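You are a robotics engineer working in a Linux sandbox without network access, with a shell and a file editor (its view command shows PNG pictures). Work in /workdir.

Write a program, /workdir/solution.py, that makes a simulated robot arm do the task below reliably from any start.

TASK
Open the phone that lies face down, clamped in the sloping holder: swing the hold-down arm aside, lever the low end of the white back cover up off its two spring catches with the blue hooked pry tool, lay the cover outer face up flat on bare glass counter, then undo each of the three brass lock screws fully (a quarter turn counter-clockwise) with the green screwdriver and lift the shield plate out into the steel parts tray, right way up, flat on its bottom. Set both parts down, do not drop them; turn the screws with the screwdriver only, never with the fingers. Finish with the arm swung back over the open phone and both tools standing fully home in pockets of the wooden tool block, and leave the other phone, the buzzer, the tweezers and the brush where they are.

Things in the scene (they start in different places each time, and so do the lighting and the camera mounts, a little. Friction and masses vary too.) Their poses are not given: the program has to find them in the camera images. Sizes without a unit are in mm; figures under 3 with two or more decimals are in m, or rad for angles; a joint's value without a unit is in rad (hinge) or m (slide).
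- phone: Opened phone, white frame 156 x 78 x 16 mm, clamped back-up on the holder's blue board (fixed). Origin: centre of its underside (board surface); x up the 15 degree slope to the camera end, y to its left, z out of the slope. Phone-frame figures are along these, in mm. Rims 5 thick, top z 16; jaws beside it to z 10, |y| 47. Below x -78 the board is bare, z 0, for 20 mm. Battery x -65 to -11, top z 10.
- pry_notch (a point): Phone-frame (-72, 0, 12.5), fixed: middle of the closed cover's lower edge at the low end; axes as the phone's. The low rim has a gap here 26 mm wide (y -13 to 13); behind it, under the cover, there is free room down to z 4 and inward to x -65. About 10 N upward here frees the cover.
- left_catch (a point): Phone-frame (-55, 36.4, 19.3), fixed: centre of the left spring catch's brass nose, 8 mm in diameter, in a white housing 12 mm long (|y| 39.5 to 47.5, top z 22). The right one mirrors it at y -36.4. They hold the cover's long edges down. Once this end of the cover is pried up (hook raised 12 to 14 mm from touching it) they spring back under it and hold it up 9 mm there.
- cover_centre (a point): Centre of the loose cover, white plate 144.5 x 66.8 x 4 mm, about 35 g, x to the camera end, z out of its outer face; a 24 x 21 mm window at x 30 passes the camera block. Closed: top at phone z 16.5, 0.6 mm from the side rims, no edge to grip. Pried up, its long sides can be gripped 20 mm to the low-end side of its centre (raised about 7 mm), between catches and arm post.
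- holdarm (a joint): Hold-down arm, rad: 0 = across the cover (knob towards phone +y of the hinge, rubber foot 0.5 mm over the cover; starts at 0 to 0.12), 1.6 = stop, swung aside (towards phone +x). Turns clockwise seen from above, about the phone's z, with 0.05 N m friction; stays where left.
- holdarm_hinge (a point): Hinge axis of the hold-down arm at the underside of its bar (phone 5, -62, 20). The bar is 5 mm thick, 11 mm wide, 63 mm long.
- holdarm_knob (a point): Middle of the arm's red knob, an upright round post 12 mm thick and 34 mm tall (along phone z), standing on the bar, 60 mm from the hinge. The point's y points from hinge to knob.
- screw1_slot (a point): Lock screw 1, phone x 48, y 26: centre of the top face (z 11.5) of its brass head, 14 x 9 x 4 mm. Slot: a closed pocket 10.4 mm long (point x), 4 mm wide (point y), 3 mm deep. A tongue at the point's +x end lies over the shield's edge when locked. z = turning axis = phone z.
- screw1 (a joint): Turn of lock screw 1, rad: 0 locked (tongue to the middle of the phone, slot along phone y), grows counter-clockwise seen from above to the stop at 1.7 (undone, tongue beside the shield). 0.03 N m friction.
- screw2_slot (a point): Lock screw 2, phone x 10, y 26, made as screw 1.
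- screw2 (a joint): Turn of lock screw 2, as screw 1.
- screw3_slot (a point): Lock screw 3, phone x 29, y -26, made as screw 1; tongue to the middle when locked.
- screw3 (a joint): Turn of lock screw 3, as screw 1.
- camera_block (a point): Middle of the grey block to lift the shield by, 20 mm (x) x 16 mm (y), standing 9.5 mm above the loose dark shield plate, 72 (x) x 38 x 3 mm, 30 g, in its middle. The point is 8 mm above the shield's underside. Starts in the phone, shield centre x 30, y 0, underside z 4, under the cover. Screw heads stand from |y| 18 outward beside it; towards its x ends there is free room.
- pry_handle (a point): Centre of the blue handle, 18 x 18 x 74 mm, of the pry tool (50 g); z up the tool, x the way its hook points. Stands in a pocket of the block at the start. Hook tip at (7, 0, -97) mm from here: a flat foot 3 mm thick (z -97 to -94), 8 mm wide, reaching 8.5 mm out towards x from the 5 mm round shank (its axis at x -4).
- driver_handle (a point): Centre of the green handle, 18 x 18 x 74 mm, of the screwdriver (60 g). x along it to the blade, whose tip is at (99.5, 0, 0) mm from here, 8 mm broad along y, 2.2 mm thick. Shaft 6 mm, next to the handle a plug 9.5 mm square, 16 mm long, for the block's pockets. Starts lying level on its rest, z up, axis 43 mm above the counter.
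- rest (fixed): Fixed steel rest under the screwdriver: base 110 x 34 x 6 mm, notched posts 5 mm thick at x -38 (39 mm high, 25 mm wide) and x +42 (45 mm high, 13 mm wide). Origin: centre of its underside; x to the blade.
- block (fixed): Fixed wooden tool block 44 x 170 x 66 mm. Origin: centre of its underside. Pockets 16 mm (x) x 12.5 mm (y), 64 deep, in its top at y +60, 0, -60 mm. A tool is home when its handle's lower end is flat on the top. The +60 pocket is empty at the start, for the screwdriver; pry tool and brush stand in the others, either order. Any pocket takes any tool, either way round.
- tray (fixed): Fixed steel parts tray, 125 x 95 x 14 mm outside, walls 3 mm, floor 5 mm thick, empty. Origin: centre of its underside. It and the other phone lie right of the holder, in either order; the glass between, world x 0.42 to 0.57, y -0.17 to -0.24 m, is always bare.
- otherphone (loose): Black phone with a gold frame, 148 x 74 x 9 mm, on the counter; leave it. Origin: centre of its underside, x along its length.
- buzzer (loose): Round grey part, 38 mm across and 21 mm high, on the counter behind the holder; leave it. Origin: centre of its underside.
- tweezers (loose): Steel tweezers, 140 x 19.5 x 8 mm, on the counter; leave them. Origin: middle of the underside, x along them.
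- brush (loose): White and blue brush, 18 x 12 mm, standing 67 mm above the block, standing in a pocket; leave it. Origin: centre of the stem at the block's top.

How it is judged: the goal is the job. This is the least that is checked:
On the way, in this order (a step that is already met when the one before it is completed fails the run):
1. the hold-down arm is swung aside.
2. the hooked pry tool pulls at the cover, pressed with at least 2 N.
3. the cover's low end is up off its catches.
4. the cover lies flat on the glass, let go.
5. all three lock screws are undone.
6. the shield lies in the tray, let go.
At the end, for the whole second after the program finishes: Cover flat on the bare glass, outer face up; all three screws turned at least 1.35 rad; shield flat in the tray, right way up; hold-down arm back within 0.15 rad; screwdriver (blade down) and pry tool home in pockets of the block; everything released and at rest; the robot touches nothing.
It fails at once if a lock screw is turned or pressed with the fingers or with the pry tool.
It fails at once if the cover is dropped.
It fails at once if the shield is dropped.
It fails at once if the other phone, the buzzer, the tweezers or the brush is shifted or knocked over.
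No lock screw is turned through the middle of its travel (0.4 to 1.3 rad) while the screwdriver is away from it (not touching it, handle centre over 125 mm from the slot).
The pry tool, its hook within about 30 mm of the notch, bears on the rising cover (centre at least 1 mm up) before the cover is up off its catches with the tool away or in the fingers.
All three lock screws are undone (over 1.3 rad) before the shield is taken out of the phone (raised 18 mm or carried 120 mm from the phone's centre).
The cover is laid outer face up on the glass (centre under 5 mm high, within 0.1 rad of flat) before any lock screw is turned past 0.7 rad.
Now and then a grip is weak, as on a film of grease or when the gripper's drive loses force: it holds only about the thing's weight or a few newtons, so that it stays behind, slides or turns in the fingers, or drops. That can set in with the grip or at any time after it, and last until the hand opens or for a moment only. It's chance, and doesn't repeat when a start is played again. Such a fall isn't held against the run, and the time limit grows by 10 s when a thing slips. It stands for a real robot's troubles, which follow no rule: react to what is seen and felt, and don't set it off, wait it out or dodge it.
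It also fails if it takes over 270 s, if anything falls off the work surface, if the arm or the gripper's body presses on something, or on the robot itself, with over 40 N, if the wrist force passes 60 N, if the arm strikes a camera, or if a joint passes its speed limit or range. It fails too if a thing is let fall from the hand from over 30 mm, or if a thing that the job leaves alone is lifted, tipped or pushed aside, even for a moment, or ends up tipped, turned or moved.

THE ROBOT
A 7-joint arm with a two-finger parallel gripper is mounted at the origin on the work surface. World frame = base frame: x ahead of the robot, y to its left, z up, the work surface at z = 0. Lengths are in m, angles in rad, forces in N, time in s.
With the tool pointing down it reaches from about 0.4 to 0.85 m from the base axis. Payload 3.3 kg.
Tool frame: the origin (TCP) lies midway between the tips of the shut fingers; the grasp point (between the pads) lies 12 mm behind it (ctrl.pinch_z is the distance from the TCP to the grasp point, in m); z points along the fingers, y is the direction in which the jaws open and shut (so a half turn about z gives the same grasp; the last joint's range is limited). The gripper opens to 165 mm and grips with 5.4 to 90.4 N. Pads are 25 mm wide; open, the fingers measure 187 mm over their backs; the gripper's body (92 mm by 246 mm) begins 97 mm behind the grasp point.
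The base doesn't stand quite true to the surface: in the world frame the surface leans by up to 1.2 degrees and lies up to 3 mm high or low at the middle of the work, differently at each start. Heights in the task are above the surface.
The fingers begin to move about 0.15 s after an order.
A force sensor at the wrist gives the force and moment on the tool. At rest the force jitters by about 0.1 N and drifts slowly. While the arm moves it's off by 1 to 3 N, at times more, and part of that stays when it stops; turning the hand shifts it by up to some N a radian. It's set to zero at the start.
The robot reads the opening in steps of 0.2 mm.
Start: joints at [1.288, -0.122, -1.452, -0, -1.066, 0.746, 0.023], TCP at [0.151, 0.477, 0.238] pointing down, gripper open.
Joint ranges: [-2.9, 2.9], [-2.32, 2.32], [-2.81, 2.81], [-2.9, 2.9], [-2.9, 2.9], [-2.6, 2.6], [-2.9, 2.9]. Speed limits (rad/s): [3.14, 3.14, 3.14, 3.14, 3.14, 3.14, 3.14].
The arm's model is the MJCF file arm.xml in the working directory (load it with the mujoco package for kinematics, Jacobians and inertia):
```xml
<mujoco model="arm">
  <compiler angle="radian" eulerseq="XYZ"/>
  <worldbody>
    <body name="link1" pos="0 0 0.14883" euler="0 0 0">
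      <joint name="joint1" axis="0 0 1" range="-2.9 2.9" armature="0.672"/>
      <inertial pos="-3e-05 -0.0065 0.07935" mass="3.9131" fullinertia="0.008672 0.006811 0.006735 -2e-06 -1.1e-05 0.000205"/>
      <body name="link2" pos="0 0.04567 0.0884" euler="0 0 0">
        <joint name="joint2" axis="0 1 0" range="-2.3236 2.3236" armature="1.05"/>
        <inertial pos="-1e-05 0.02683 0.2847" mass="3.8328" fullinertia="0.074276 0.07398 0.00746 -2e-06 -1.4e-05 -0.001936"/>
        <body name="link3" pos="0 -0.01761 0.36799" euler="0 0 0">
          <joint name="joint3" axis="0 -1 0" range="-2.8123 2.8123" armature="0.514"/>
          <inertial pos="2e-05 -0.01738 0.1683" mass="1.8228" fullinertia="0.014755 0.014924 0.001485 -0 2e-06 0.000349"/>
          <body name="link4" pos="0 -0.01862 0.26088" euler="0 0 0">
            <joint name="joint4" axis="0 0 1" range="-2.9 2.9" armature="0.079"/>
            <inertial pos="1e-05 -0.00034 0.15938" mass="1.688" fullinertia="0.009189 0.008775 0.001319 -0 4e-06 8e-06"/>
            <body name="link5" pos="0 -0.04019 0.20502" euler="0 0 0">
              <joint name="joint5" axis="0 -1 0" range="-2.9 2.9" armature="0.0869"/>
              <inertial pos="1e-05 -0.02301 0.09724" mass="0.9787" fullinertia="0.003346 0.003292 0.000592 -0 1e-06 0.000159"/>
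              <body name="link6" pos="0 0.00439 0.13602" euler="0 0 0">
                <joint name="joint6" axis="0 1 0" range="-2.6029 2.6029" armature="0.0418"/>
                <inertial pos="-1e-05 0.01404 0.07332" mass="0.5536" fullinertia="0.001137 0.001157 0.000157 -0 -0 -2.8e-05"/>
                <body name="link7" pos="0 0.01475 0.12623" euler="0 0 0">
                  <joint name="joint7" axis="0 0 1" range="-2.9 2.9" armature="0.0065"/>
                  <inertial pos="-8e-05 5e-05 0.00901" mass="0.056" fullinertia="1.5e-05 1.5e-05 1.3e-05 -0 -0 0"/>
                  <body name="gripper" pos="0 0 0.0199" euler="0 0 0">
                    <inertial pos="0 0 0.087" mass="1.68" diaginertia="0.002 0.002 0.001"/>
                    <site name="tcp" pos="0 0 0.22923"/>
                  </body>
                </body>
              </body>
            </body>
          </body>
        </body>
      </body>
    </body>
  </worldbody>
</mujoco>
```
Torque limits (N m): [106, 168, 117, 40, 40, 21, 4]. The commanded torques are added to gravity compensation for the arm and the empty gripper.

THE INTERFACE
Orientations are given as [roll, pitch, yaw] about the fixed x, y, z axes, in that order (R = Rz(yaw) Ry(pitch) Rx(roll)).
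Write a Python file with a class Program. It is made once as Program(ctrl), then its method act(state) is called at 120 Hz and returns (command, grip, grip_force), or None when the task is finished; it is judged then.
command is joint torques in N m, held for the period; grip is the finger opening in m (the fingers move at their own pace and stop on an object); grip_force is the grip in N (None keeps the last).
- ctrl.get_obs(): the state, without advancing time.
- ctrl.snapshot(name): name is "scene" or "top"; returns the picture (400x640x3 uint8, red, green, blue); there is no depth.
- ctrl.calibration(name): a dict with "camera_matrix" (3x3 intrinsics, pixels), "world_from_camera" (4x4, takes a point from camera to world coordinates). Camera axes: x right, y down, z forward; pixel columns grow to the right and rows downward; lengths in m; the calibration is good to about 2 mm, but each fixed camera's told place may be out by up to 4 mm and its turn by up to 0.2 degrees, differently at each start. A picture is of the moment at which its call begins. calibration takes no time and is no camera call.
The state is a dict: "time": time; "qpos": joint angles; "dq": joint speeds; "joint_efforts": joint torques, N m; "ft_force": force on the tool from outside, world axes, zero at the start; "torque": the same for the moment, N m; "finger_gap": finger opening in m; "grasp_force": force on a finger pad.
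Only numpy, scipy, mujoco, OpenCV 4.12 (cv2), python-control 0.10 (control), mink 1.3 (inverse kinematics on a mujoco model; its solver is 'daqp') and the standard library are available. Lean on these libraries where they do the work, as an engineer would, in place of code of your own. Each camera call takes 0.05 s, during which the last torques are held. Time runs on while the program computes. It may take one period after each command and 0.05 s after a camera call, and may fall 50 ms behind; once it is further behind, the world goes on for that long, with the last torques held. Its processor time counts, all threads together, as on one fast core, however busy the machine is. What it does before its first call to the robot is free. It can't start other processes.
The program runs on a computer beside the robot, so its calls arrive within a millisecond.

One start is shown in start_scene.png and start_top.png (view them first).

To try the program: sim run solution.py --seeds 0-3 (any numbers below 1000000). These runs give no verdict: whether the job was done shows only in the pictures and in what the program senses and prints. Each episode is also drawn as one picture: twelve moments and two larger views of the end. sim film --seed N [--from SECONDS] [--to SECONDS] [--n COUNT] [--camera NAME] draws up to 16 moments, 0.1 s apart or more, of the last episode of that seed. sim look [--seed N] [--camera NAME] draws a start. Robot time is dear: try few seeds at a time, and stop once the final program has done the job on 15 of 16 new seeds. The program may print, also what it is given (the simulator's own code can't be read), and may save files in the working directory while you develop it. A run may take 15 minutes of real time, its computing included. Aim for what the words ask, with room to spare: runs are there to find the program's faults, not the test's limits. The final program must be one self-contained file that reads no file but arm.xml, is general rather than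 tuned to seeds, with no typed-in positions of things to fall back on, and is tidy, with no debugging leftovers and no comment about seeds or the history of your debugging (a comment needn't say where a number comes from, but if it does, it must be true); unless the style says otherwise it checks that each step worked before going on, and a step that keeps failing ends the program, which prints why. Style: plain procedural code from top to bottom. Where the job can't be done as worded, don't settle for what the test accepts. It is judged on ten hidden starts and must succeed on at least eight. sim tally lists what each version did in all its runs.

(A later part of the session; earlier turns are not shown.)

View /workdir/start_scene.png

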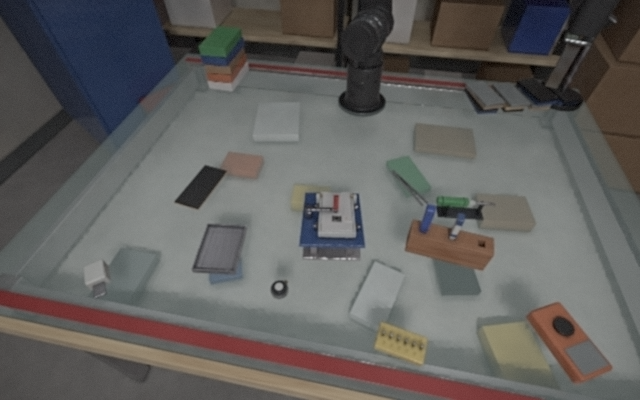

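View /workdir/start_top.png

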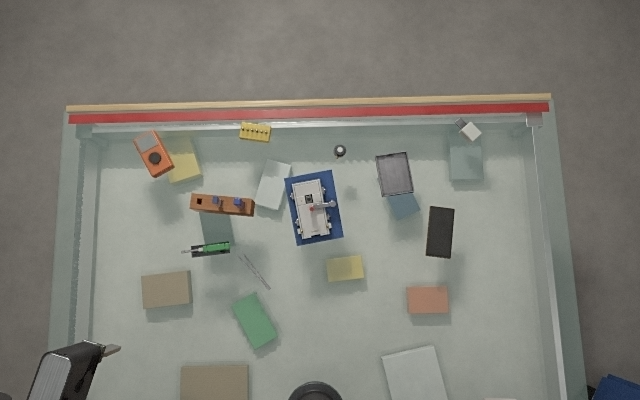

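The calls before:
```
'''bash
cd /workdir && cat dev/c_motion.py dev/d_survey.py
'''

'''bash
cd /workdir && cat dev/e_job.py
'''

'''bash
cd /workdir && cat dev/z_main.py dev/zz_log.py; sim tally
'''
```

```text


# ---------------------------------------------------------------- motions

FORCE_LIMIT = 25.0
SECONDS_PER_RADIAN = np.array([1.1, 1.1, 1.1, 1.2, 1.1, 1.1, 0.8])


def ease(duration):
    """Minimum-jerk progress from 0 to 1, one value per period."""
    u = np.linspace(0, 1, max(int(duration / DT), 2) + 1)[1:]
    return u ** 3 * (10 - 15 * u + 6 * u * u)


def watch():
    """Ends the present step on a collision, or when a held thing is gone or only weakly gripped."""
    if np.linalg.norm(robot.wrench[:3]) > FORCE_LIMIT:
        stay_here()
        raise Trouble("the hand ran into something")
    thing = robot.holding
    if thing and gap() < thing.width - 3.5:
        robot.holding, robot.tip = None, np.zeros(3)
        raise Trouble(f"the {thing.name} has left the fingers")
    if thing and robot.firm and robot.state["grasp_force"] < 0.6 * robot.squeeze:
        robot.firm = False
        raise Trouble(f"the grip on the {thing.name} is weak")


def wait(duration):
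    for _ in range(round(duration / DT)):
        yield from track(robot.goal)


def brake():
    speed = robot.v_ref
    for share in np.linspace(1, 0, 12 + int(np.abs(speed).max() / 5 / DT))[1:]:
        robot.goal = forward(robot.q_ref + share * speed * DT)
        yield from track(robot.goal)


def stand_still():
    """Leaves the arm to its own friction, so that it stays put while the program looks or computes."""
    yield from wait(0.2)
    yield np.zeros(7), robot.opening / 1000, robot.squeeze


def settle():
    """Waits until the hand has stayed close to its goal for a moment."""
    calm = 0
    for _ in range(120):
        yield from track(robot.goal)
        watch()
        calm = calm + 1 if np.linalg.norm((hand() - robot.goal)[:3, 3]) < 0.35 else 0
        if calm > 12:
            return


def zero_force():
    total = np.zeros(6)
    yield from wait(0.08)
    for _ in range(10):
        yield from track(robot.goal)
        total += robot.wrench
    robot.tare = total / 10


def move(pose, pace=1.0):
    """Straight move of the hand."""
    start = robot.goal
    step = (pose - start)[:3, 3]
    twist = Rotation.from_matrix(pose[:3, :3] @ start[:3, :3].T).as_rotvec()
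    duration = max(0.15 + 0.065 * np.linalg.norm(step) ** 0.5, 0.25 + 0.8 * np.linalg.norm(twist))
    for u in ease(duration / pace):
        via = turn(twist, u) @ start
        via[:3, 3] = start[:3, 3] + u * step
        yield from track(via)
        watch()


def nudge(step, pace=1.0):
    yield from move(shift(*step) @ robot.goal, pace)


def last_joint_for(pose):
    """Roughly the last joint's angle for a pose with the hand upright."""
    return wrapped(np.arctan2(pose[1, 3], pose[0, 3]) - yaw_of(pose @ DOWN))


def joints_for(pose):
    """Joint angles for a pose, found by starting with the hand upright and tilting it by stages."""
    tilt = Rotation.align_vectors(-Z, pose[:3, 2])[0].as_rotvec()
    stages = [turn(tilt, u) @ pose for u in np.linspace(1, 0, 2 + int(3 * np.linalg.norm(tilt)))]
    q = None
    for stage in stages:
        stage[:3, 3] = pose[:3, 3]
        if q is None:
            q = np.r_[np.arctan2(pose[1, 3], pose[0, 3]), POSTURE[1:6], np.clip(last_joint_for(stage), -2.8, 2.8)]
        q = inverse(stage, q, 6, 0.7)
    q = inverse(pose, q, 4)
    if np.abs(forward(q) - pose).max() > 1.5:
        raise Trouble("a pose is out of reach")
    return q


def travel(pose, height):
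    """Goes up to a height, straight across, and down to a pose.

    On the way across the hand turns as it would if the joints went straight to their goals,
    which takes the last joint the way round that is within its range.
    """
    if robot.goal[2, 3] < height - 5:
        yield from nudge(Z * (height - robot.goal[2, 3]))
    above = shift(z=max(height - pose[2, 3], 0)) @ pose
    q_start, q_end = robot.q_ref, joints_for(above)
    start, step = robot.goal[:3, 3], (above - robot.goal)[:3, 3]
    swing = np.abs(q_end - q_start) * SECONDS_PER_RADIAN
    for u in ease(max(0.15 + 0.06 * np.linalg.norm(step) ** 0.5, 0.25 + swing.max())):
        via = forward(q_start + u * (q_end - q_start))
        via[:3, 3] = start + u * step
        yield from track(via)
        watch()
    if height > pose[2, 3]:
        yield from move(pose)


def touch(direction, reach, speed=15.0, threshold=2.5):
    """Creeps along a direction until something pushes back. Returns the hand's pose then, or None."""
    yield from zero_force()
    start, gone, velocity, pushed = robot.goal, 0.0, 0.0, 0
    while gone < reach:
        push = -force() @ direction
        pushed = pushed + 1 if push > (threshold / 2 if pushed else threshold) else 0
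        if pushed > 5:
            contact = hand()
            yield from nudge(-direction * max((robot.goal - contact)[:3, 3] @ direction, 0), pace=1.7)
            return contact
        velocity = velocity / 2 if pushed else min(speed, velocity + 120 * DT, 2 + (240 * (reach - gone)) ** 0.5)
        gone += velocity * DT
        yield from track(shift(*direction * gone) @ start)
        watch()
    return None


def probe(direction, reach, name, **options):
    contact = yield from touch(direction, reach, **options)
    if contact is None:
        raise Trouble(f"did not feel the {name}")
    return contact


def set_fingers(opening):
    """Moves the fingers, giving up whatever they hold, and waits until they stand still."""
    robot.opening, robot.holding, robot.tip = opening, None, np.zeros(3)
    yield from wait(0.25)
    before = np.inf
    while abs(gap() - before) > 0.3:
        before = gap()
        yield from wait(0.08)


def close_on(width, squeeze, name):
    """Shuts the fingers gently on a thing, giving way so that the hand centres on it, then squeezes."""
    yield from zero_force()
    robot.opening, robot.squeeze = 0.0, min(squeeze, 12.0)
    jaws, gaps = robot.goal[:3, 1], []
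    while len(gaps) < 50 or gaps[-20] - gaps[-1] > 0.3:
        yield from track(shift(*jaws * np.clip(force() @ jaws, -8, 8) * 2.0 * DT) @ robot.goal)
        watch()
        gaps.append(gap())
    dbg("grip", name, gap(), robot.state["grasp_force"], force())
    if abs(gap() - width) > 2.5:
        raise Trouble(f"the fingers did not close on the {name}")
    if squeeze > robot.squeeze:
        robot.squeeze = squeeze
        yield from wait(0.25)


def lift(thing, direction, distance):
    """Lifts a gripped thing clear. If that goes wrong it is lowered to where it was."""
    place, thing.place = thing.place, "unknown"
    robot.holding, robot.firm = thing, True
    start = robot.goal
    try:
        yield from nudge(direction * distance, pace=0.65)
    except Trouble:
        yield from brake()
        if robot.holding:
            risen = (robot.goal - start)[:3, 3] @ direction
            yield from touch(-direction, risen, speed=30, threshold=4)
            robot.holding, thing.place = None, place if risen < 3 else "unknown"
        raise


# ---------------------------------------------------------------- survey

GLASS_MIDDLE = (495.0, -205.0)
CLEAR_HEIGHT = 175.0
FINGER_HALF = (12.7, 11.0)

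pry_tool = SimpleNamespace(name="pry tool", width=18.0, squeeze=70.0, length=60.0, place="home")
driver = SimpleNamespace(name="screwdriver", width=18.0, squeeze=70.0, length=62.5, place="rest", pocket=60.0)
cover = SimpleNamespace(name="cover", width=66.8, squeeze=35.0, place="closed")
shield = SimpleNamespace(name="shield", width=20.0, squeeze=35.0, place="phone")


def surface_through(points):
    """Frame of the counter, with the world's x and y, through three points on it."""
    slope_x, slope_y, height = np.linalg.solve(np.c_[points[:, :2], np.ones(3)], points[:, 2])
    return shift(z=height) @ turn(Y, -slope_x) @ turn(X, slope_y)


def fitted_to(frame, contacts, expected):
    """Shifts a frame so that three contacts, along its x, y and z, come out where they are expected."""
    return frame @ shift(*[seen_from(frame, contacts[i])[i, 3] - expected[i] for i in range(3)])


def feel_block(block):
    """Touches the block's top, near side and end with the shut fingers."""
    x, y, z = block[:3, :3].T
    yield from travel(over(block, 0, 66, 18), 200)
    top = yield from probe(-z, 36, "top of the tool block")
    block = block @ shift(z=seen_from(block, top)[2, 3])
    yield from move(over(block, 0, 66, 5))
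    yield from move(over(block, -47, 60, 5))
    yield from move(over(block, -47, 60, -8))
    side = yield from probe(x, 25, "side of the tool block")
    block = block @ shift(x=seen_from(block, side)[0, 3] + 22 + FINGER_HALF[0])
    yield from move(over(block, -42, 60, 6))
    yield from move(over(block, 0, 108, 6))
    yield from move(over(block, 0, 108, -8))
    end = yield from probe(-y, 25, "end of the tool block")
    yield from nudge(4 * y)
    return side, end, top


def feel_glass():
    """Touches both ends of the strip of glass that is always bare."""
    points = []
    for along, height in ((58, CLEAR_HEIGHT), (-58, 0)):
        level = points[0][2] + 7 if points else 16
        yield from travel(over(np.eye(4), GLASS_MIDDLE[0] + along, GLASS_MIDDLE[1], level), max(height, level))
        points.append((yield from probe(-Z, 32, "glass"))[:3, 3])
    return points


def feel_phone(phone):
    """Touches the phone's cover, upper end and left side with the shut fingers."""
    x, y, z = phone[:3, :3].T
    yield from travel(over(phone, 56, 10, 36), 135)
    top = yield from probe(-z, 36, "phone's cover")
    phone = phone @ shift(z=seen_from(phone, top)[2, 3] - 16.5)
    yield from move(over(phone, 56, 10, 21))
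    yield from move(over(phone, 98, 10, 21))
    yield from move(over(phone, 98, 10, 9))
    end = yield from probe(-x, 16, "phone's upper end")
    yield from move(over(phone, 96, 10, 24))
    yield from move(over(phone, 18, 57, 24))
    yield from move(over(phone, 18, 57, 11.5))
    side = yield from probe(-y, 16, "phone's side")
    yield from nudge(4 * y)
    return end, side, top


def look():
    """Moves out of the top camera's way and takes a picture."""
    yield from travel(over(np.eye(4), 250, 480, 240), 240)
    yield from stand_still()
    return photograph("top", 2)


def survey():
    """Finds everything in the pictures, then measures the counter, the block and the phone by touch."""
    scene.camera_error = np.zeros(3)
    if robot.goal[0, 3] > 250:
        yield from look()
    top, side = photograph("top", 3), photograph("scene")
    scene.first_picture = top.picture
    block = find_block(top, np.eye(4))
    robot.opening = 0.0
    block_contacts = yield from feel_block(block)
    glass = yield from feel_glass()
    yield from nudge(8 * Z)
    yield from stand_still()
    scene.surface = surface_through(np.array(glass + [block_contacts[2][:3, 3] - 66 * Z]))
    block = find_block(top, scene.surface)
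    scene.block = fitted_to(block, block_contacts, (-22 - FINGER_HALF[0], 85 + FINGER_HALF[1], 0))
    scene.camera_error = (scene.block - block)[:3, 3]
    top.camera[:3, 3] += scene.camera_error
    phone = find_phone(top, scene.surface)
    scene.tray = find_tray(top, scene.surface)
    handle = required(find_handle(top, scene.surface @ shift(z=47), greenness), "screwdriver")
    scene.rest = towards_tip(top, handle) @ shift(z=-4)
    pry_tool.pocket = find_pry_pocket(side, scene.block)
    phone_contacts = yield from feel_phone(phone)
    yield from stand_still()
    scene.phone = fitted_to(phone, phone_contacts, (78 + FINGER_HALF[0], 39 + FINGER_HALF[1], 16.5))
    scene.arm_angle = find_arm_angle(top, scene.phone)
    dbg("survey", scene.surface[2]*100, scene.camera_error, seen_from(phone, scene.phone)[:3, 3], seen_from(scene.surface, scene.phone)[2, 3], scene.arm_angle, pry_tool.pocket)
    if np.linalg.norm(scene.surface[:2, 2]) > 0.03 or np.linalg.norm((scene.phone - phone)[:3, 3]) > 5:
        raise Trouble("touch and sight do not agree")
```

```text


# ---------------------------------------------------------------- taking and stowing the tools
#
# A tool's frame lies in the middle of its handle with x towards the tip. tool.hold is the hand's
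# pose in that frame; tool.length is the length of the part beyond the handle.

ACROSS = -np.pi / 2
TOOL_HEIGHT = 235.0
SIDESTEP = 45.0
UPRIGHT_HOLD = shift(x=22) @ turn(Y, np.pi / 2) @ turn(Z, -np.pi / 2)
SIDE_HOLD = over(np.eye(4), 0, 0, -5, np.pi)
LEANING_HOLD = shift(z=-1) @ turn(Y, -np.radians(30)) @ over(np.eye(4), 0, 0, 0, np.pi)


def home_pose(tool, heading=0.0):
    """The hand's pose with the held tool home; heading turns it about the pocket."""
    return scene.block @ shift(0, tool.pocket, 37) @ turn(Z, heading + np.pi) @ turn(Y, np.pi / 2) @ tool.hold


def grasp_tool(tool, hold, direction, distance):
    place, tool.place, tool.hold = tool.place, "unknown", hold
    yield from close_on(tool.width, tool.squeeze, tool.name)
    tool.place = place
    yield from lift(tool, direction, distance)
    robot.tip = placed(np.linalg.inv(hold), (37 + tool.length, 0, 0))


def take(tool):
    """Draws a tool from its pocket, held upright with the jaws along the block's x."""
    yield from stow(tool)
    robot.opening, tool.hold = 36.0, UPRIGHT_HOLD
    yield from travel(home_pose(tool) @ shift(z=-70), CLEAR_HEIGHT)
    yield from move(home_pose(tool))
    yield from grasp_tool(tool, UPRIGHT_HOLD, scene.block[:3, 2], tool.length + 12)
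    yield from nudge(-SIDESTEP * scene.block[:3, 0])


def insert(tool, heading, pivots):
    """Lowers the held tool into its pocket and lets go. Returns whether it went in.

    pivots are the angles, in degrees, by which the tool may have turned between the pads.
    """
    home, up = home_pose(tool, heading), scene.block[:3, 2]

    def lower(pose, start):
        """How far short of a pose the hand is stopped, or None if nothing stops it."""
        yield from move(shift(*up * start) @ pose)
        yield from settle()
        contact = yield from touch(-up, start + 10, speed=35, threshold=4)
        dbg("lower", tool.name, None if contact is None else (contact - pose)[:3, 3] @ up)
        return None if contact is None else (contact - pose)[:3, 3] @ up

    start, on_top = tool.length + 28, None
    above = shift(*up * start) @ home
    if tool.hold is UPRIGHT_HOLD:
        yield from travel(shift(*-SIDESTEP * scene.block[:3, 0]) @ above, above[2, 3])
    else:
        yield from travel(above, TOOL_HEIGHT)
    for pivot in pivots:
        pose = home @ shift(z=-15) @ turn(Y, np.radians(pivot)) @ shift(z=15)
        short = yield from lower(pose, start)
        if short is None or abs(short) < 2.5:
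            place = "pocket" if short is None else "home"
            break
        yield from nudge(up * (start - short))
        if on_top is None:
            # The tool may have slid in the fingers: the block's top beside the pocket tells its length.
            on_top = yield from lower(shift(*15 * home[:3, 1]) @ home, start)
            if on_top is None:
                raise Trouble(f"cannot feel the tip of the {tool.name}")
            start = on_top + 10
            yield from nudge(10 * up)
        if on_top - short > tool.length - 25:
            short = yield from lower(pose, start)
            place = "home" if short is not None and abs(on_top - short - tool.length) < 1 else "pocket"
            break
    else:
        return False
    tool.place = place
    yield from set_fingers(36)
    yield from move(robot.goal @ shift(z=-(75 if tool.hold is UPRIGHT_HOLD else 28)))
    return True


def seat(tool):
    """Squares a tool that stands in its pocket, both ways, and feels whether it is fully down."""
    tool.place = "unknown"
    for yaw in (0.0, ACROSS):
        robot.opening = 44.0
        yield from travel(over(scene.block, 0, tool.pocket, 100, yaw), 170)
        yield from move(over(scene.block, 0, tool.pocket, 30, yaw), pace=0.7)
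        yield from close_on(tool.width, 8, tool.name)
        yield from set_fingers(36)
    yield from move(over(scene.block, 0, tool.pocket, 96, ACROSS))
    yield from set_fingers(0)
    top = yield from probe(-scene.block[:3, 2], 26, tool.name)
    yield from nudge(8 * Z)
    dbg("seat", seen_from(scene.block, top)[2, 3])
    if seen_from(scene.block, top)[2, 3] > 75.5:
        raise Trouble(f"the {tool.name} stands proud of its pocket")
    tool.place = "home"


def find_fallen(tool):
    """Frame of a tool that is lying somewhere, from a picture and two touches on its handle, or None."""
    top = yield from look()
    view, colour = (top, greenness) if tool is driver else (changes(top), blueness)
    handle = find_handle(view, scene.surface @ shift(z=30), colour)
    if handle is None:
        return None
    if tool is driver and np.linalg.norm((handle - scene.rest)[:2, 3]) < 15:
        handle = find_handle(view, scene.surface @ shift(z=47), colour)
        return towards_tip(top, required(handle, tool.name)) @ shift(z=-4)
    robot.opening, start, heights = 0.0, 110.0 if on_holder(handle, 40) else 90.0, []
    for along in (-20, 20):
        yield from travel(over(outward(handle), along, 0, start - 30), CLEAR_HEIGHT if not heights else 0)
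        contact = yield from probe(-Z, start, tool.name, speed=25)
        heights.append(seen_from(scene.surface, contact)[2, 3])
        start = heights[0] + 25
        yield from nudge(25 * Z)
    yield from stand_still()
    slope = (heights[1] - heights[0]) / 40
    axis = np.mean(heights) - FINGER_HALF[0] * abs(slope) - 9 * np.hypot(1, slope)
    handle = required(find_handle(view, scene.surface @ shift(z=axis + 4), colour), tool.name)
    pointing = towards_tip(changes(top), handle)
    sense = np.sign(pointing[:3, 0] @ outward(handle)[:3, 0])
    dbg("fallen", heights, axis, pointing[:3, 3], yaw_of(pointing))
    return pointing @ shift(z=-4) @ turn(Y, -sense * np.arctan(slope))


def pick_lying(tool, frame):
    """Takes a lying tool by the sides of its handle; the jaws turn it the last bit if the wrist cannot."""
    needed = last_joint_for(frame @ SIDE_HOLD)
    frame = frame @ turn(Z, needed - np.clip(needed, -2.65, 2.65))
    robot.opening = 42.0
    yield from travel(frame @ shift(z=18) @ SIDE_HOLD, CLEAR_HEIGHT)
    yield from touch(-frame[:3, 2], 18, speed=30, threshold=5)
    yield from grasp_tool(tool, SIDE_HOLD, Z, 25)


def regrasp_leaning(tool):
    """Lays a tool on the bare glass and takes it with the hand leaning, to stand it either way round."""
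    spot = scene.surface @ shift(GLASS_MIDDLE[0] + 30, GLASS_MIDDLE[1] - 15, 9) @ turn(Z, np.pi)
    yield from travel(spot @ shift(z=20) @ SIDE_HOLD, CLEAR_HEIGHT)
    yield from touch(-Z, 22, threshold=4)
    yield from set_fingers(40)
    yield from move(spot @ shift(z=8) @ LEANING_HOLD)
    yield from move(spot @ LEANING_HOLD, pace=0.6)
    yield from grasp_tool(tool, LEANING_HOLD, Z, 25)
    robot.firm = False


def stow(tool):
    """Gets a tool home in its pocket, from the hand, from its rest or from wherever it has fallen."""
    if robot.holding is not tool and tool.place in ("rest", "unknown"):
        frame = scene.rest if tool.place == "rest" else (yield from find_fallen(tool))
        if frame is None:
            tool.place = "pocket"
        else:
            yield from pick_lying(tool, frame)
    if robot.holding is tool:
        robot.firm = False
        if tool is pry_tool and tool.hold is SIDE_HOLD:
            yield from regrasp_leaning(tool)
        if tool.hold is UPRIGHT_HOLD:
            tries = [(0.0, (0, 2, -2, 4.5, -4.5, 7, -7, 9.5, -9.5, 12, -12))]
        elif tool.hold is SIDE_HOLD:
            yield from travel(scene.rest @ shift(z=TOOL_HEIGHT - scene.rest[2, 3]) @ SIDE_HOLD, TOOL_HEIGHT - 10)
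            tries = [(0.0, (0, 4, -4, 9, 14, 19, 24))]
        else:
            # The hook fits the pocket only lengthwise, and which way it points is not known.
            free_side = np.pi / 2 if tool.pocket < 0 else -np.pi / 2
            tries = [(heading, pivots) for pivots in ((0,), (1.5, -1.5)) for heading in (0.0, free_side)]
        for heading, pivots in tries:
            if (yield from insert(tool, heading, pivots)):
                break
        else:
            raise Trouble(f"the {tool.name} does not go into its pocket")
    if tool.place == "pocket":
        yield from seat(tool)


# ---------------------------------------------------------------- the steps of the job

SCREWS = ((48, 26), (10, 26), (29, -26))
SCREW_STOP = 1.7
BLADE_LAG = 0.48
BLADE_LOAD = 6.0
LOW_END = -87.0
PART_HEIGHT = 140.0


def tip_over(x, y, z, yaw=ACROSS):
    """Hand pose that puts the held tool's tip at a point of the phone's frame."""
    return over(scene.phone, x, y, z, yaw) @ shift(*-robot.tip)


def tip_of(pose):
    return placed(seen_from(scene.phone, pose), robot.tip)


def measure_tip(axis, sense, expected, reach, name, **options):
    """Touches a known face of the phone or board with the tool and corrects robot.tip by it."""
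    direction = scene.phone[:3, axis]
    contact = yield from probe(sense * direction, reach, name, **options)
    error = tip_of(contact)[axis] - expected
    robot.tip = robot.tip - contact[:3, :3].T @ direction * error
    dbg("tip", axis, error)
    return error


def swing_arm(target):
    def on_knob(angle, z=34):
        return over(knob_frame(scene.phone, angle), 0, 0, z, np.pi / 2)

    if scene.arm_angle is None:
        scene.arm_angle = find_arm_angle((yield from look()), scene.phone)
    start, scene.arm_angle = scene.arm_angle, None
    robot.opening = 34.0
    yield from travel(on_knob(start, 68), 150)
    yield from move(on_knob(start))
    yield from close_on(12, 8, "knob")
    for u in ease(2.0):
        yield from track(on_knob(start + u * (target - start)))
        watch()
    if abs(gap() - 12) > 2:
        raise Trouble("the knob has left the fingers")
    yield from set_fingers(30)
    yield from move(on_knob(target, 70))
    scene.arm_angle = target


def pry_cover():
    yield from take(pry_tool)
    for yaw in (ACROSS, -ACROSS):
        yield from travel(tip_over(LOW_END, 0, 24, yaw), robot.goal[2, 3])
        yield from measure_tip(2, -1, 0, 32, "board", speed=20)
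        yield from move(tip_over(LOW_END, 0, 6.3, yaw))
        reached = tip_of((yield from probe(scene.phone[:3, 0], 19, "notch", threshold=2)))[0]
        dbg("notch", reached)
        if reached > -75.5:
            break
        # Stopped early: the shank met the cover's edge, so the hook points the other way.
        yield from move(tip_over(LOW_END, 0, 6.3, yaw))
        yield from move(tip_over(LOW_END, 0, 24, yaw))
    else:
        raise Trouble("the hook does not get under the cover")
    under = reached - 0.9
    yield from move(tip_over(under, 0, 8.5, yaw))
    yield from settle()
    dbg("prystart")
    yield from move(tip_over(under, 0, 22.5, yaw), pace=0.25)
    dbg("pried")
    yield from move(tip_over(under, 0, 15, yaw), pace=0.5)
    yield from move(tip_over(LOW_END, 0, 12, yaw), pace=0.7)
    if abs((yield from measure_tip(2, -1, 0, 20, "board", speed=20))) > 1.5:
        raise Trouble("the pry tool slid in the fingers instead of lifting the cover")
    cover.place = "raised"
    yield from move(tip_over(LOW_END, 0, 35, yaw))


def pick_cover():
    """Takes the cover by its long sides: on the phone, between the catches and the arm's post."""
    frame = scene.phone @ shift(72.25, 0, 12.5) @ turn(Y, 9 / 127) @ shift(-72.25)
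    opening = 82.0
    if cover.place == "unknown":
        top = yield from look()
        frame, opening = find_cover_on_counter(top), 92.0
        if frame is None:
            frame = find_cover_on_holder(top)
    offset = seen_from(scene.phone, frame)[:2, 3]
    cover.grip_x = np.clip(-22 - offset[0], -50, 50) if on_holder(frame) else 0.0
    robot.opening = opening
    yield from travel(over(frame, cover.grip_x, 0, 16), CLEAR_HEIGHT)
    yield from touch(-frame[:3, 2], 15.7, speed=25)
    # If the fingers find no edges with the cover in its seat, a catch still has it.
    place, cover.place = cover.place, "caught" if offset[0] > -4 and abs(offset[1]) < 5 else "unknown"
    yield from close_on(cover.width, cover.squeeze, cover.name)
    cover.place = place
    yield from lift(cover, frame[:3, 2] if place == "unknown" else scene.phone[:3, 2], 75 if on_holder(frame) else 25)


def shut_cover():
    """With one edge under its catch the cover only rolls on the hook, so prying starts again from shut."""
    robot.opening = 0.0
    yield from travel(over(scene.phone, -52, 0, 34), CLEAR_HEIGHT)
    yield from set_fingers(0)
    contact = yield from probe(-scene.phone[:3, 2], 22, "cover", threshold=10)
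    dbg("shut", seen_from(scene.phone, contact)[2, 3])
    cover.place = "closed" if seen_from(scene.phone, contact)[2, 3] < 17.5 else "unknown"
    yield from nudge(20 * scene.phone[:3, 2])


def lay_cover():
    if cover.place == "caught":
        yield from shut_cover()
    if cover.place == "closed":
        yield from pry_cover()
    yield from stow(pry_tool)
    if robot.holding is not cover:
        yield from pick_cover()
    robot.firm = False
    spot = scene.surface @ shift(*GLASS_MIDDLE)
    yield from travel(over(spot, cover.grip_x, 0, 12), PART_HEIGHT)
    contact = yield from probe(-Z, 18, "glass", speed=12, threshold=5)
    dbg("cover down", seen_from(spot, contact)[:3, 3])
    yield from set_fingers(82)
    yield from nudge(20 * Z)
    top = yield from look()
    laid = seen_from(spot, required(find_cover_on_counter(top), "cover on the glass"))
    dbg("cover seen", laid[:3, 3], yaw_of(laid))
    if abs(laid[0, 3]) > 25 or abs(laid[1, 3]) > 10 or abs(yaw_of(laid)) > 0.15:
        raise Trouble("the cover is not on the bare strip of glass")
    cover.place = "glass"
    scene.shield_pattern = shield_pattern(top)


def measure_blade():
    yield from travel(tip_over(-88, 24, 24), robot.goal[2, 3])
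    yield from measure_tip(2, -1, 0, 32, "board", speed=20)
    yield from move(tip_over(-85, 24, 13.5))
    yield from measure_tip(0, 1, -78 - 1.1, 11, "phone's low end", speed=8, threshold=1.2)
    yield from move(tip_over(-83, 24, 28))
    yield from move(tip_over(20, 49, 28))
    yield from move(tip_over(20, 49, 13.5))
    yield from measure_tip(1, -1, 39 + 4, 11, "phone's side", speed=8, threshold=1.2)
    yield from move(tip_over(20, 46, 22))


def enter_slot(index):
    """Sets the blade on the floor of a screw's slot. Returns the tip's position and the blade's angle."""
    turned = scene.screw_angles[index]
    tries = [(0, 0, 0), (0.8, 0, 0), (-0.8, 0, 0), (0, 1, 0), (0, -1, 0)]
    if turned > 0:
        tries[1:1] = [(0, 0, 0.3), (0, 0, -0.3), (0, 0, 0.6)]
    yield from move(tip_over(*SCREWS[index], 22, ACROSS + turned))
    for dx, dy, extra in tries:
        yield from move(tip_over(SCREWS[index][0] + dx, SCREWS[index][1] + dy, 13, ACROSS + turned + extra))
        yield from settle()
        contact = yield from touch(-scene.phone[:3, 2], 6, speed=8)
        dbg("slot", None if contact is None else tip_of(contact))
        if contact is not None and tip_of(contact)[2] < 9.5:
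            return tip_of(contact), turned + extra
        yield from move(tip_over(*tip_of(robot.goal)[:2], 13, ACROSS + turned + extra))
    raise Trouble(f"the blade does not find the slot of screw {index + 1}")


def turn_screw(index):
    """Presses the blade in and turns it until the screw's stop is felt. Returns whether it was."""
    middle, angle = yield from enter_slot(index)
    axes = scene.phone[:3, :3]
    give, rate, resistance = np.zeros(3), 0.0, []
    dbg("start")
    while True:
        load = force() @ axes
        give = np.clip(give + np.clip(load - BLADE_LOAD * Z, -4, 4) * (1.2, 1.2, 0.4) * DT, -1, 1)
        rate = min(rate + 2 * DT, 0.7)
        angle += rate * DT
        yield from track(tip_over(*middle + give, ACROSS + angle))
        watch()
        resistance.append(-moment() @ axes[:, 2])
        rise = np.mean(resistance[-10:]) - np.mean(resistance[-60:-30]) if len(resistance) > 60 else 0.0
        climbing_out = load[2] > BLADE_LOAD + 6
        at_stop = angle > SCREW_STOP + 0.35 and (rise > 0.02 or climbing_out)
        lag = 0.85 if climbing_out else BLADE_LAG
        scene.screw_angles[index] = np.clip(angle - lag, 0, SCREW_STOP)
        if at_stop or climbing_out or angle > SCREW_STOP + 0.85:
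            break
    dbg("spun", angle, give, rise, load)
    yield from brake()
    yield from move(tip_over(*middle + give + 0.5 * Z, ACROSS + angle - lag))
    yield from move(tip_over(*middle[:2], 22, ACROSS + angle - lag), pace=0.7)
    return at_stop


def undo_screws():
    yield from take(driver)
    yield from measure_blade()
    while scene.screws_undone < len(SCREWS):
        for _ in range(3):
            if (yield from turn_screw(scene.screws_undone)):
                break
        else:
            raise Trouble(f"screw {scene.screws_undone + 1} does not reach its stop")
        scene.screws_undone += 1
    yield from move(tip_over(LOW_END, 0, 30))


def move_shield():
    if robot.holding is not shield:
        block_top = scene.phone @ shift(30, 0, 16.5)
        if shield.place == "unknown":
            seen = find_shield((yield from look()))
            robot.opening = 0.0
            yield from travel(over(seen, 0, 0, 25, ACROSS), CLEAR_HEIGHT)
            contact = yield from probe(-seen[:3, 2], 25 if on_holder(seen) else 29, "shield's camera block")
            block_top = seen @ shift(z=seen_from(seen, contact)[2, 3])
            dbg("shield found", block_top[:3, 3], yaw_of(block_top))
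            yield from nudge(6 * seen[:3, 2])
        robot.opening = 36.0
        yield from travel(over(block_top, 0, 0, 8, ACROSS), CLEAR_HEIGHT if shield.place == "phone" else 0)
        yield from set_fingers(36)
        yield from touch(-block_top[:3, 2], 16, speed=25)
        shield.place = "unknown"
        yield from close_on(shield.width, shield.squeeze, shield.name)
        yield from lift(shield, block_top[:3, 2], 75 if on_holder(block_top) else 35)
    robot.firm = False
    yield from travel(over(scene.tray, 0, 0, 20, ACROSS), PART_HEIGHT)
    contact = yield from probe(-Z, 23, "tray's floor", speed=12)
    dbg("shield down", seen_from(scene.tray, contact)[:3, 3])
    yield from set_fingers(36)
    yield from nudge(20 * Z)
    laid = seen_from(scene.tray, find_shield((yield from look())))
    dbg("shield seen", laid[:3, 3], yaw_of(laid))
    if np.any(np.abs(placed(laid, box_corners((72, 38, 0)))[:, :2]) > (59, 44)):
        raise Trouble("the shield is not on the tray's floor")
    shield.place = "tray"


def swing_arm_back():
    yield from swing_arm(0.04)
    scene.arm_angle = find_arm_angle((yield from look()), scene.phone)
    dbg("arm seen", scene.arm_angle)
    if scene.arm_angle > 0.12:
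        raise Trouble("the hold-down arm is not back over the phone")


# ---------------------------------------------------------------- the job


def renew_grip(tool):
    """Stands the held tool on its tip on the phone, grips it afresh and draws it clear."""
    up = scene.phone[:3, 2]
    if abs(robot.goal[:3, 1] @ scene.phone[:3, 0]) > 0.8:
        # With the jaws along the slope the lower finger props the tool while they are open.
        tip = robot.tip
        yield from touch(-up, tip_of(robot.goal)[2] + 1, speed=25)
        yield from set_fingers(28)
        yield from close_on(tool.width, tool.squeeze, tool.name)
        robot.holding, robot.tip = tool, tip
    if tool is pry_tool:
        yield from nudge(1.5 * up)
        yield from nudge(scene.phone[:3, 0] * (LOW_END - tip_of(robot.goal)[0]), pace=0.6)
    yield from nudge(40 * up)
    yield from move(tip_over(LOW_END, 0, 45))


def recover():
    """After a failed try: makes sure of a tool held at the phone, or frees the fingers and backs off."""
    thing, robot.firm = robot.holding, False
    if thing in (pry_tool, driver) and thing.hold is UPRIGHT_HOLD:
        if on_holder(robot.goal @ shift(*robot.tip)) and tip_of(robot.goal)[2] < 45:
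            yield from renew_grip(thing)
    elif thing is None:
        if gap() > 3:
            yield from set_fingers(gap() + 16)
        yield from move(robot.goal @ shift(z=-28))


def attempt(step, *arguments):
    for number in range(6):
        try:
            if number:
                yield from recover()
            yield from step(*arguments)
            return
        except Trouble as trouble:
            print(f"{robot.state['time']:.0f} s, {step.__name__}: {trouble}")
            reason = trouble
            yield from brake()
            yield from wait(0.15)
    raise Trouble(f"{step.__name__} keeps failing: {reason}")


def job():
    scene.screw_angles, scene.screws_undone = [0.0] * len(SCREWS), 0
    try:
        yield from attempt(survey)
        yield from attempt(swing_arm, 1.57)
        yield from attempt(pry_cover)
        yield from attempt(stow, pry_tool)
        yield from attempt(lay_cover)
        yield from attempt(stow, driver)
        yield from attempt(undo_screws)
        yield from attempt(stow, driver)
        yield from attempt(move_shield)
        yield from attempt(swing_arm_back)
        print("Done.")
    except Trouble as trouble:
        print(f"Giving up, {trouble}")
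    yield from stand_still()
```

```text


class Program:
    def __init__(self, ctrl):
        start_robot(ctrl)
        self.commands = job()

    def act(self, state):
        robot.state = state
        return next(self.commands, None)

import pickle as _pk, os as _os, traceback as _tb
np.set_printoptions(precision=2,suppress=True,linewidth=200)
_L=[];_M=[];_I=[]
def dbg(*a):
    _M.append((robot.state['time'],a[0])); print(f"{robot.state['time']:.1f}",*[np.round(x,3) if isinstance(x,float) else x for x in a])
def snap(tag):
    _I.append((tag,robot.state['time'],photograph('top'),photograph('scene'),hand()))
_ph=photograph
def photograph(*a,**k):
    v=_ph(*a,**k); _I.append((a[0],robot.state['time'],v,hand())); return v
_P=Program
class Program(_P):
    def act(s,st):
        try: r=_P.act(s,st)
        except Exception: _tb.print_exc(); r=None
        if r is not None: _L.append(np.r_[st['time'],st['qpos'],st['ft_force'],st['torque'],st['finger_gap']*1e3,st['grasp_force'],robot.goal[:3,3],hand()[:3,3],r[0],force(),robot.q_ref])
        if st['time']>266: r=None
        if r is None:
            c=robot.ctrl.calibration('top')['world_from_camera'][:3,3]
            n=f'data/run_{int(abs(c.sum())*1e6)%100000}.pkl'; print('log',n)
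            _pk.dump((np.array(_L),_M,_I,vars(scene)),open(n,'wb'))
        return r
versions 1-5: 15 runs
version 6, dev/try.py: 1 runs, on seeds 1; peak wrist force 12 N, highest fall 0 mm, largest shift of a thing to be left alone 0 mm
version 7, dev/try.py: 1 runs, on seeds 9; peak wrist force 30 N, highest fall 0 mm, largest shift of a thing to be left alone 0 mm
version 8, dev/try.py: 1 runs, on seeds 9; peak wrist force 29 N, highest fall 0 mm, largest shift of a thing to be left alone 7 mm
version 9, dev/try.py: 2 runs, on seeds 9; peak wrist force 17 N, highest fall 0 mm, largest shift of a thing to be left alone 0 mm
version 10, dev/try.py: 2 runs, on seeds 2-3; peak wrist force 9 N, highest fall 0 mm, largest shift of a thing to be left alone 0 mm
version 11, dev/try.py: 1 runs, on seeds 4; peak wrist force 35 N, highest fall 47 mm, largest shift of a thing to be left alone 72 mm
version 12, dev/try.py: 1 runs, on seeds 4; peak wrist force 25 N, highest fall 46 mm, largest shift of a thing to be left alone 0 mm
version 13, dev/try.py: 1 runs, on seeds 5; peak wrist force 36 N, highest fall 102 mm, largest shift of a thing to be left alone 3 mm
version 14, dev/try.py: 1 runs, on seeds 6; peak wrist force 27 N, highest fall 1 mm, largest shift of a thing to be left alone 0 mm
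version 15, dev/try.py: 1 runs, on seeds 7; peak wrist force 13 N, highest fall 0 mm, largest shift of a thing to be left alone 0 mm
version 16, dev/try.py: 1 runs, on seeds 6; peak wrist force 23 N, highest fall 92 mm, largest shift of a thing to be left alone 0 mm
version 17, dev/try.py: 1 runs, on seeds 7; peak wrist force 8 N, highest fall 60 mm, largest shift of a thing to be left alone 0 mm
The program as it stands hasn't run.
```

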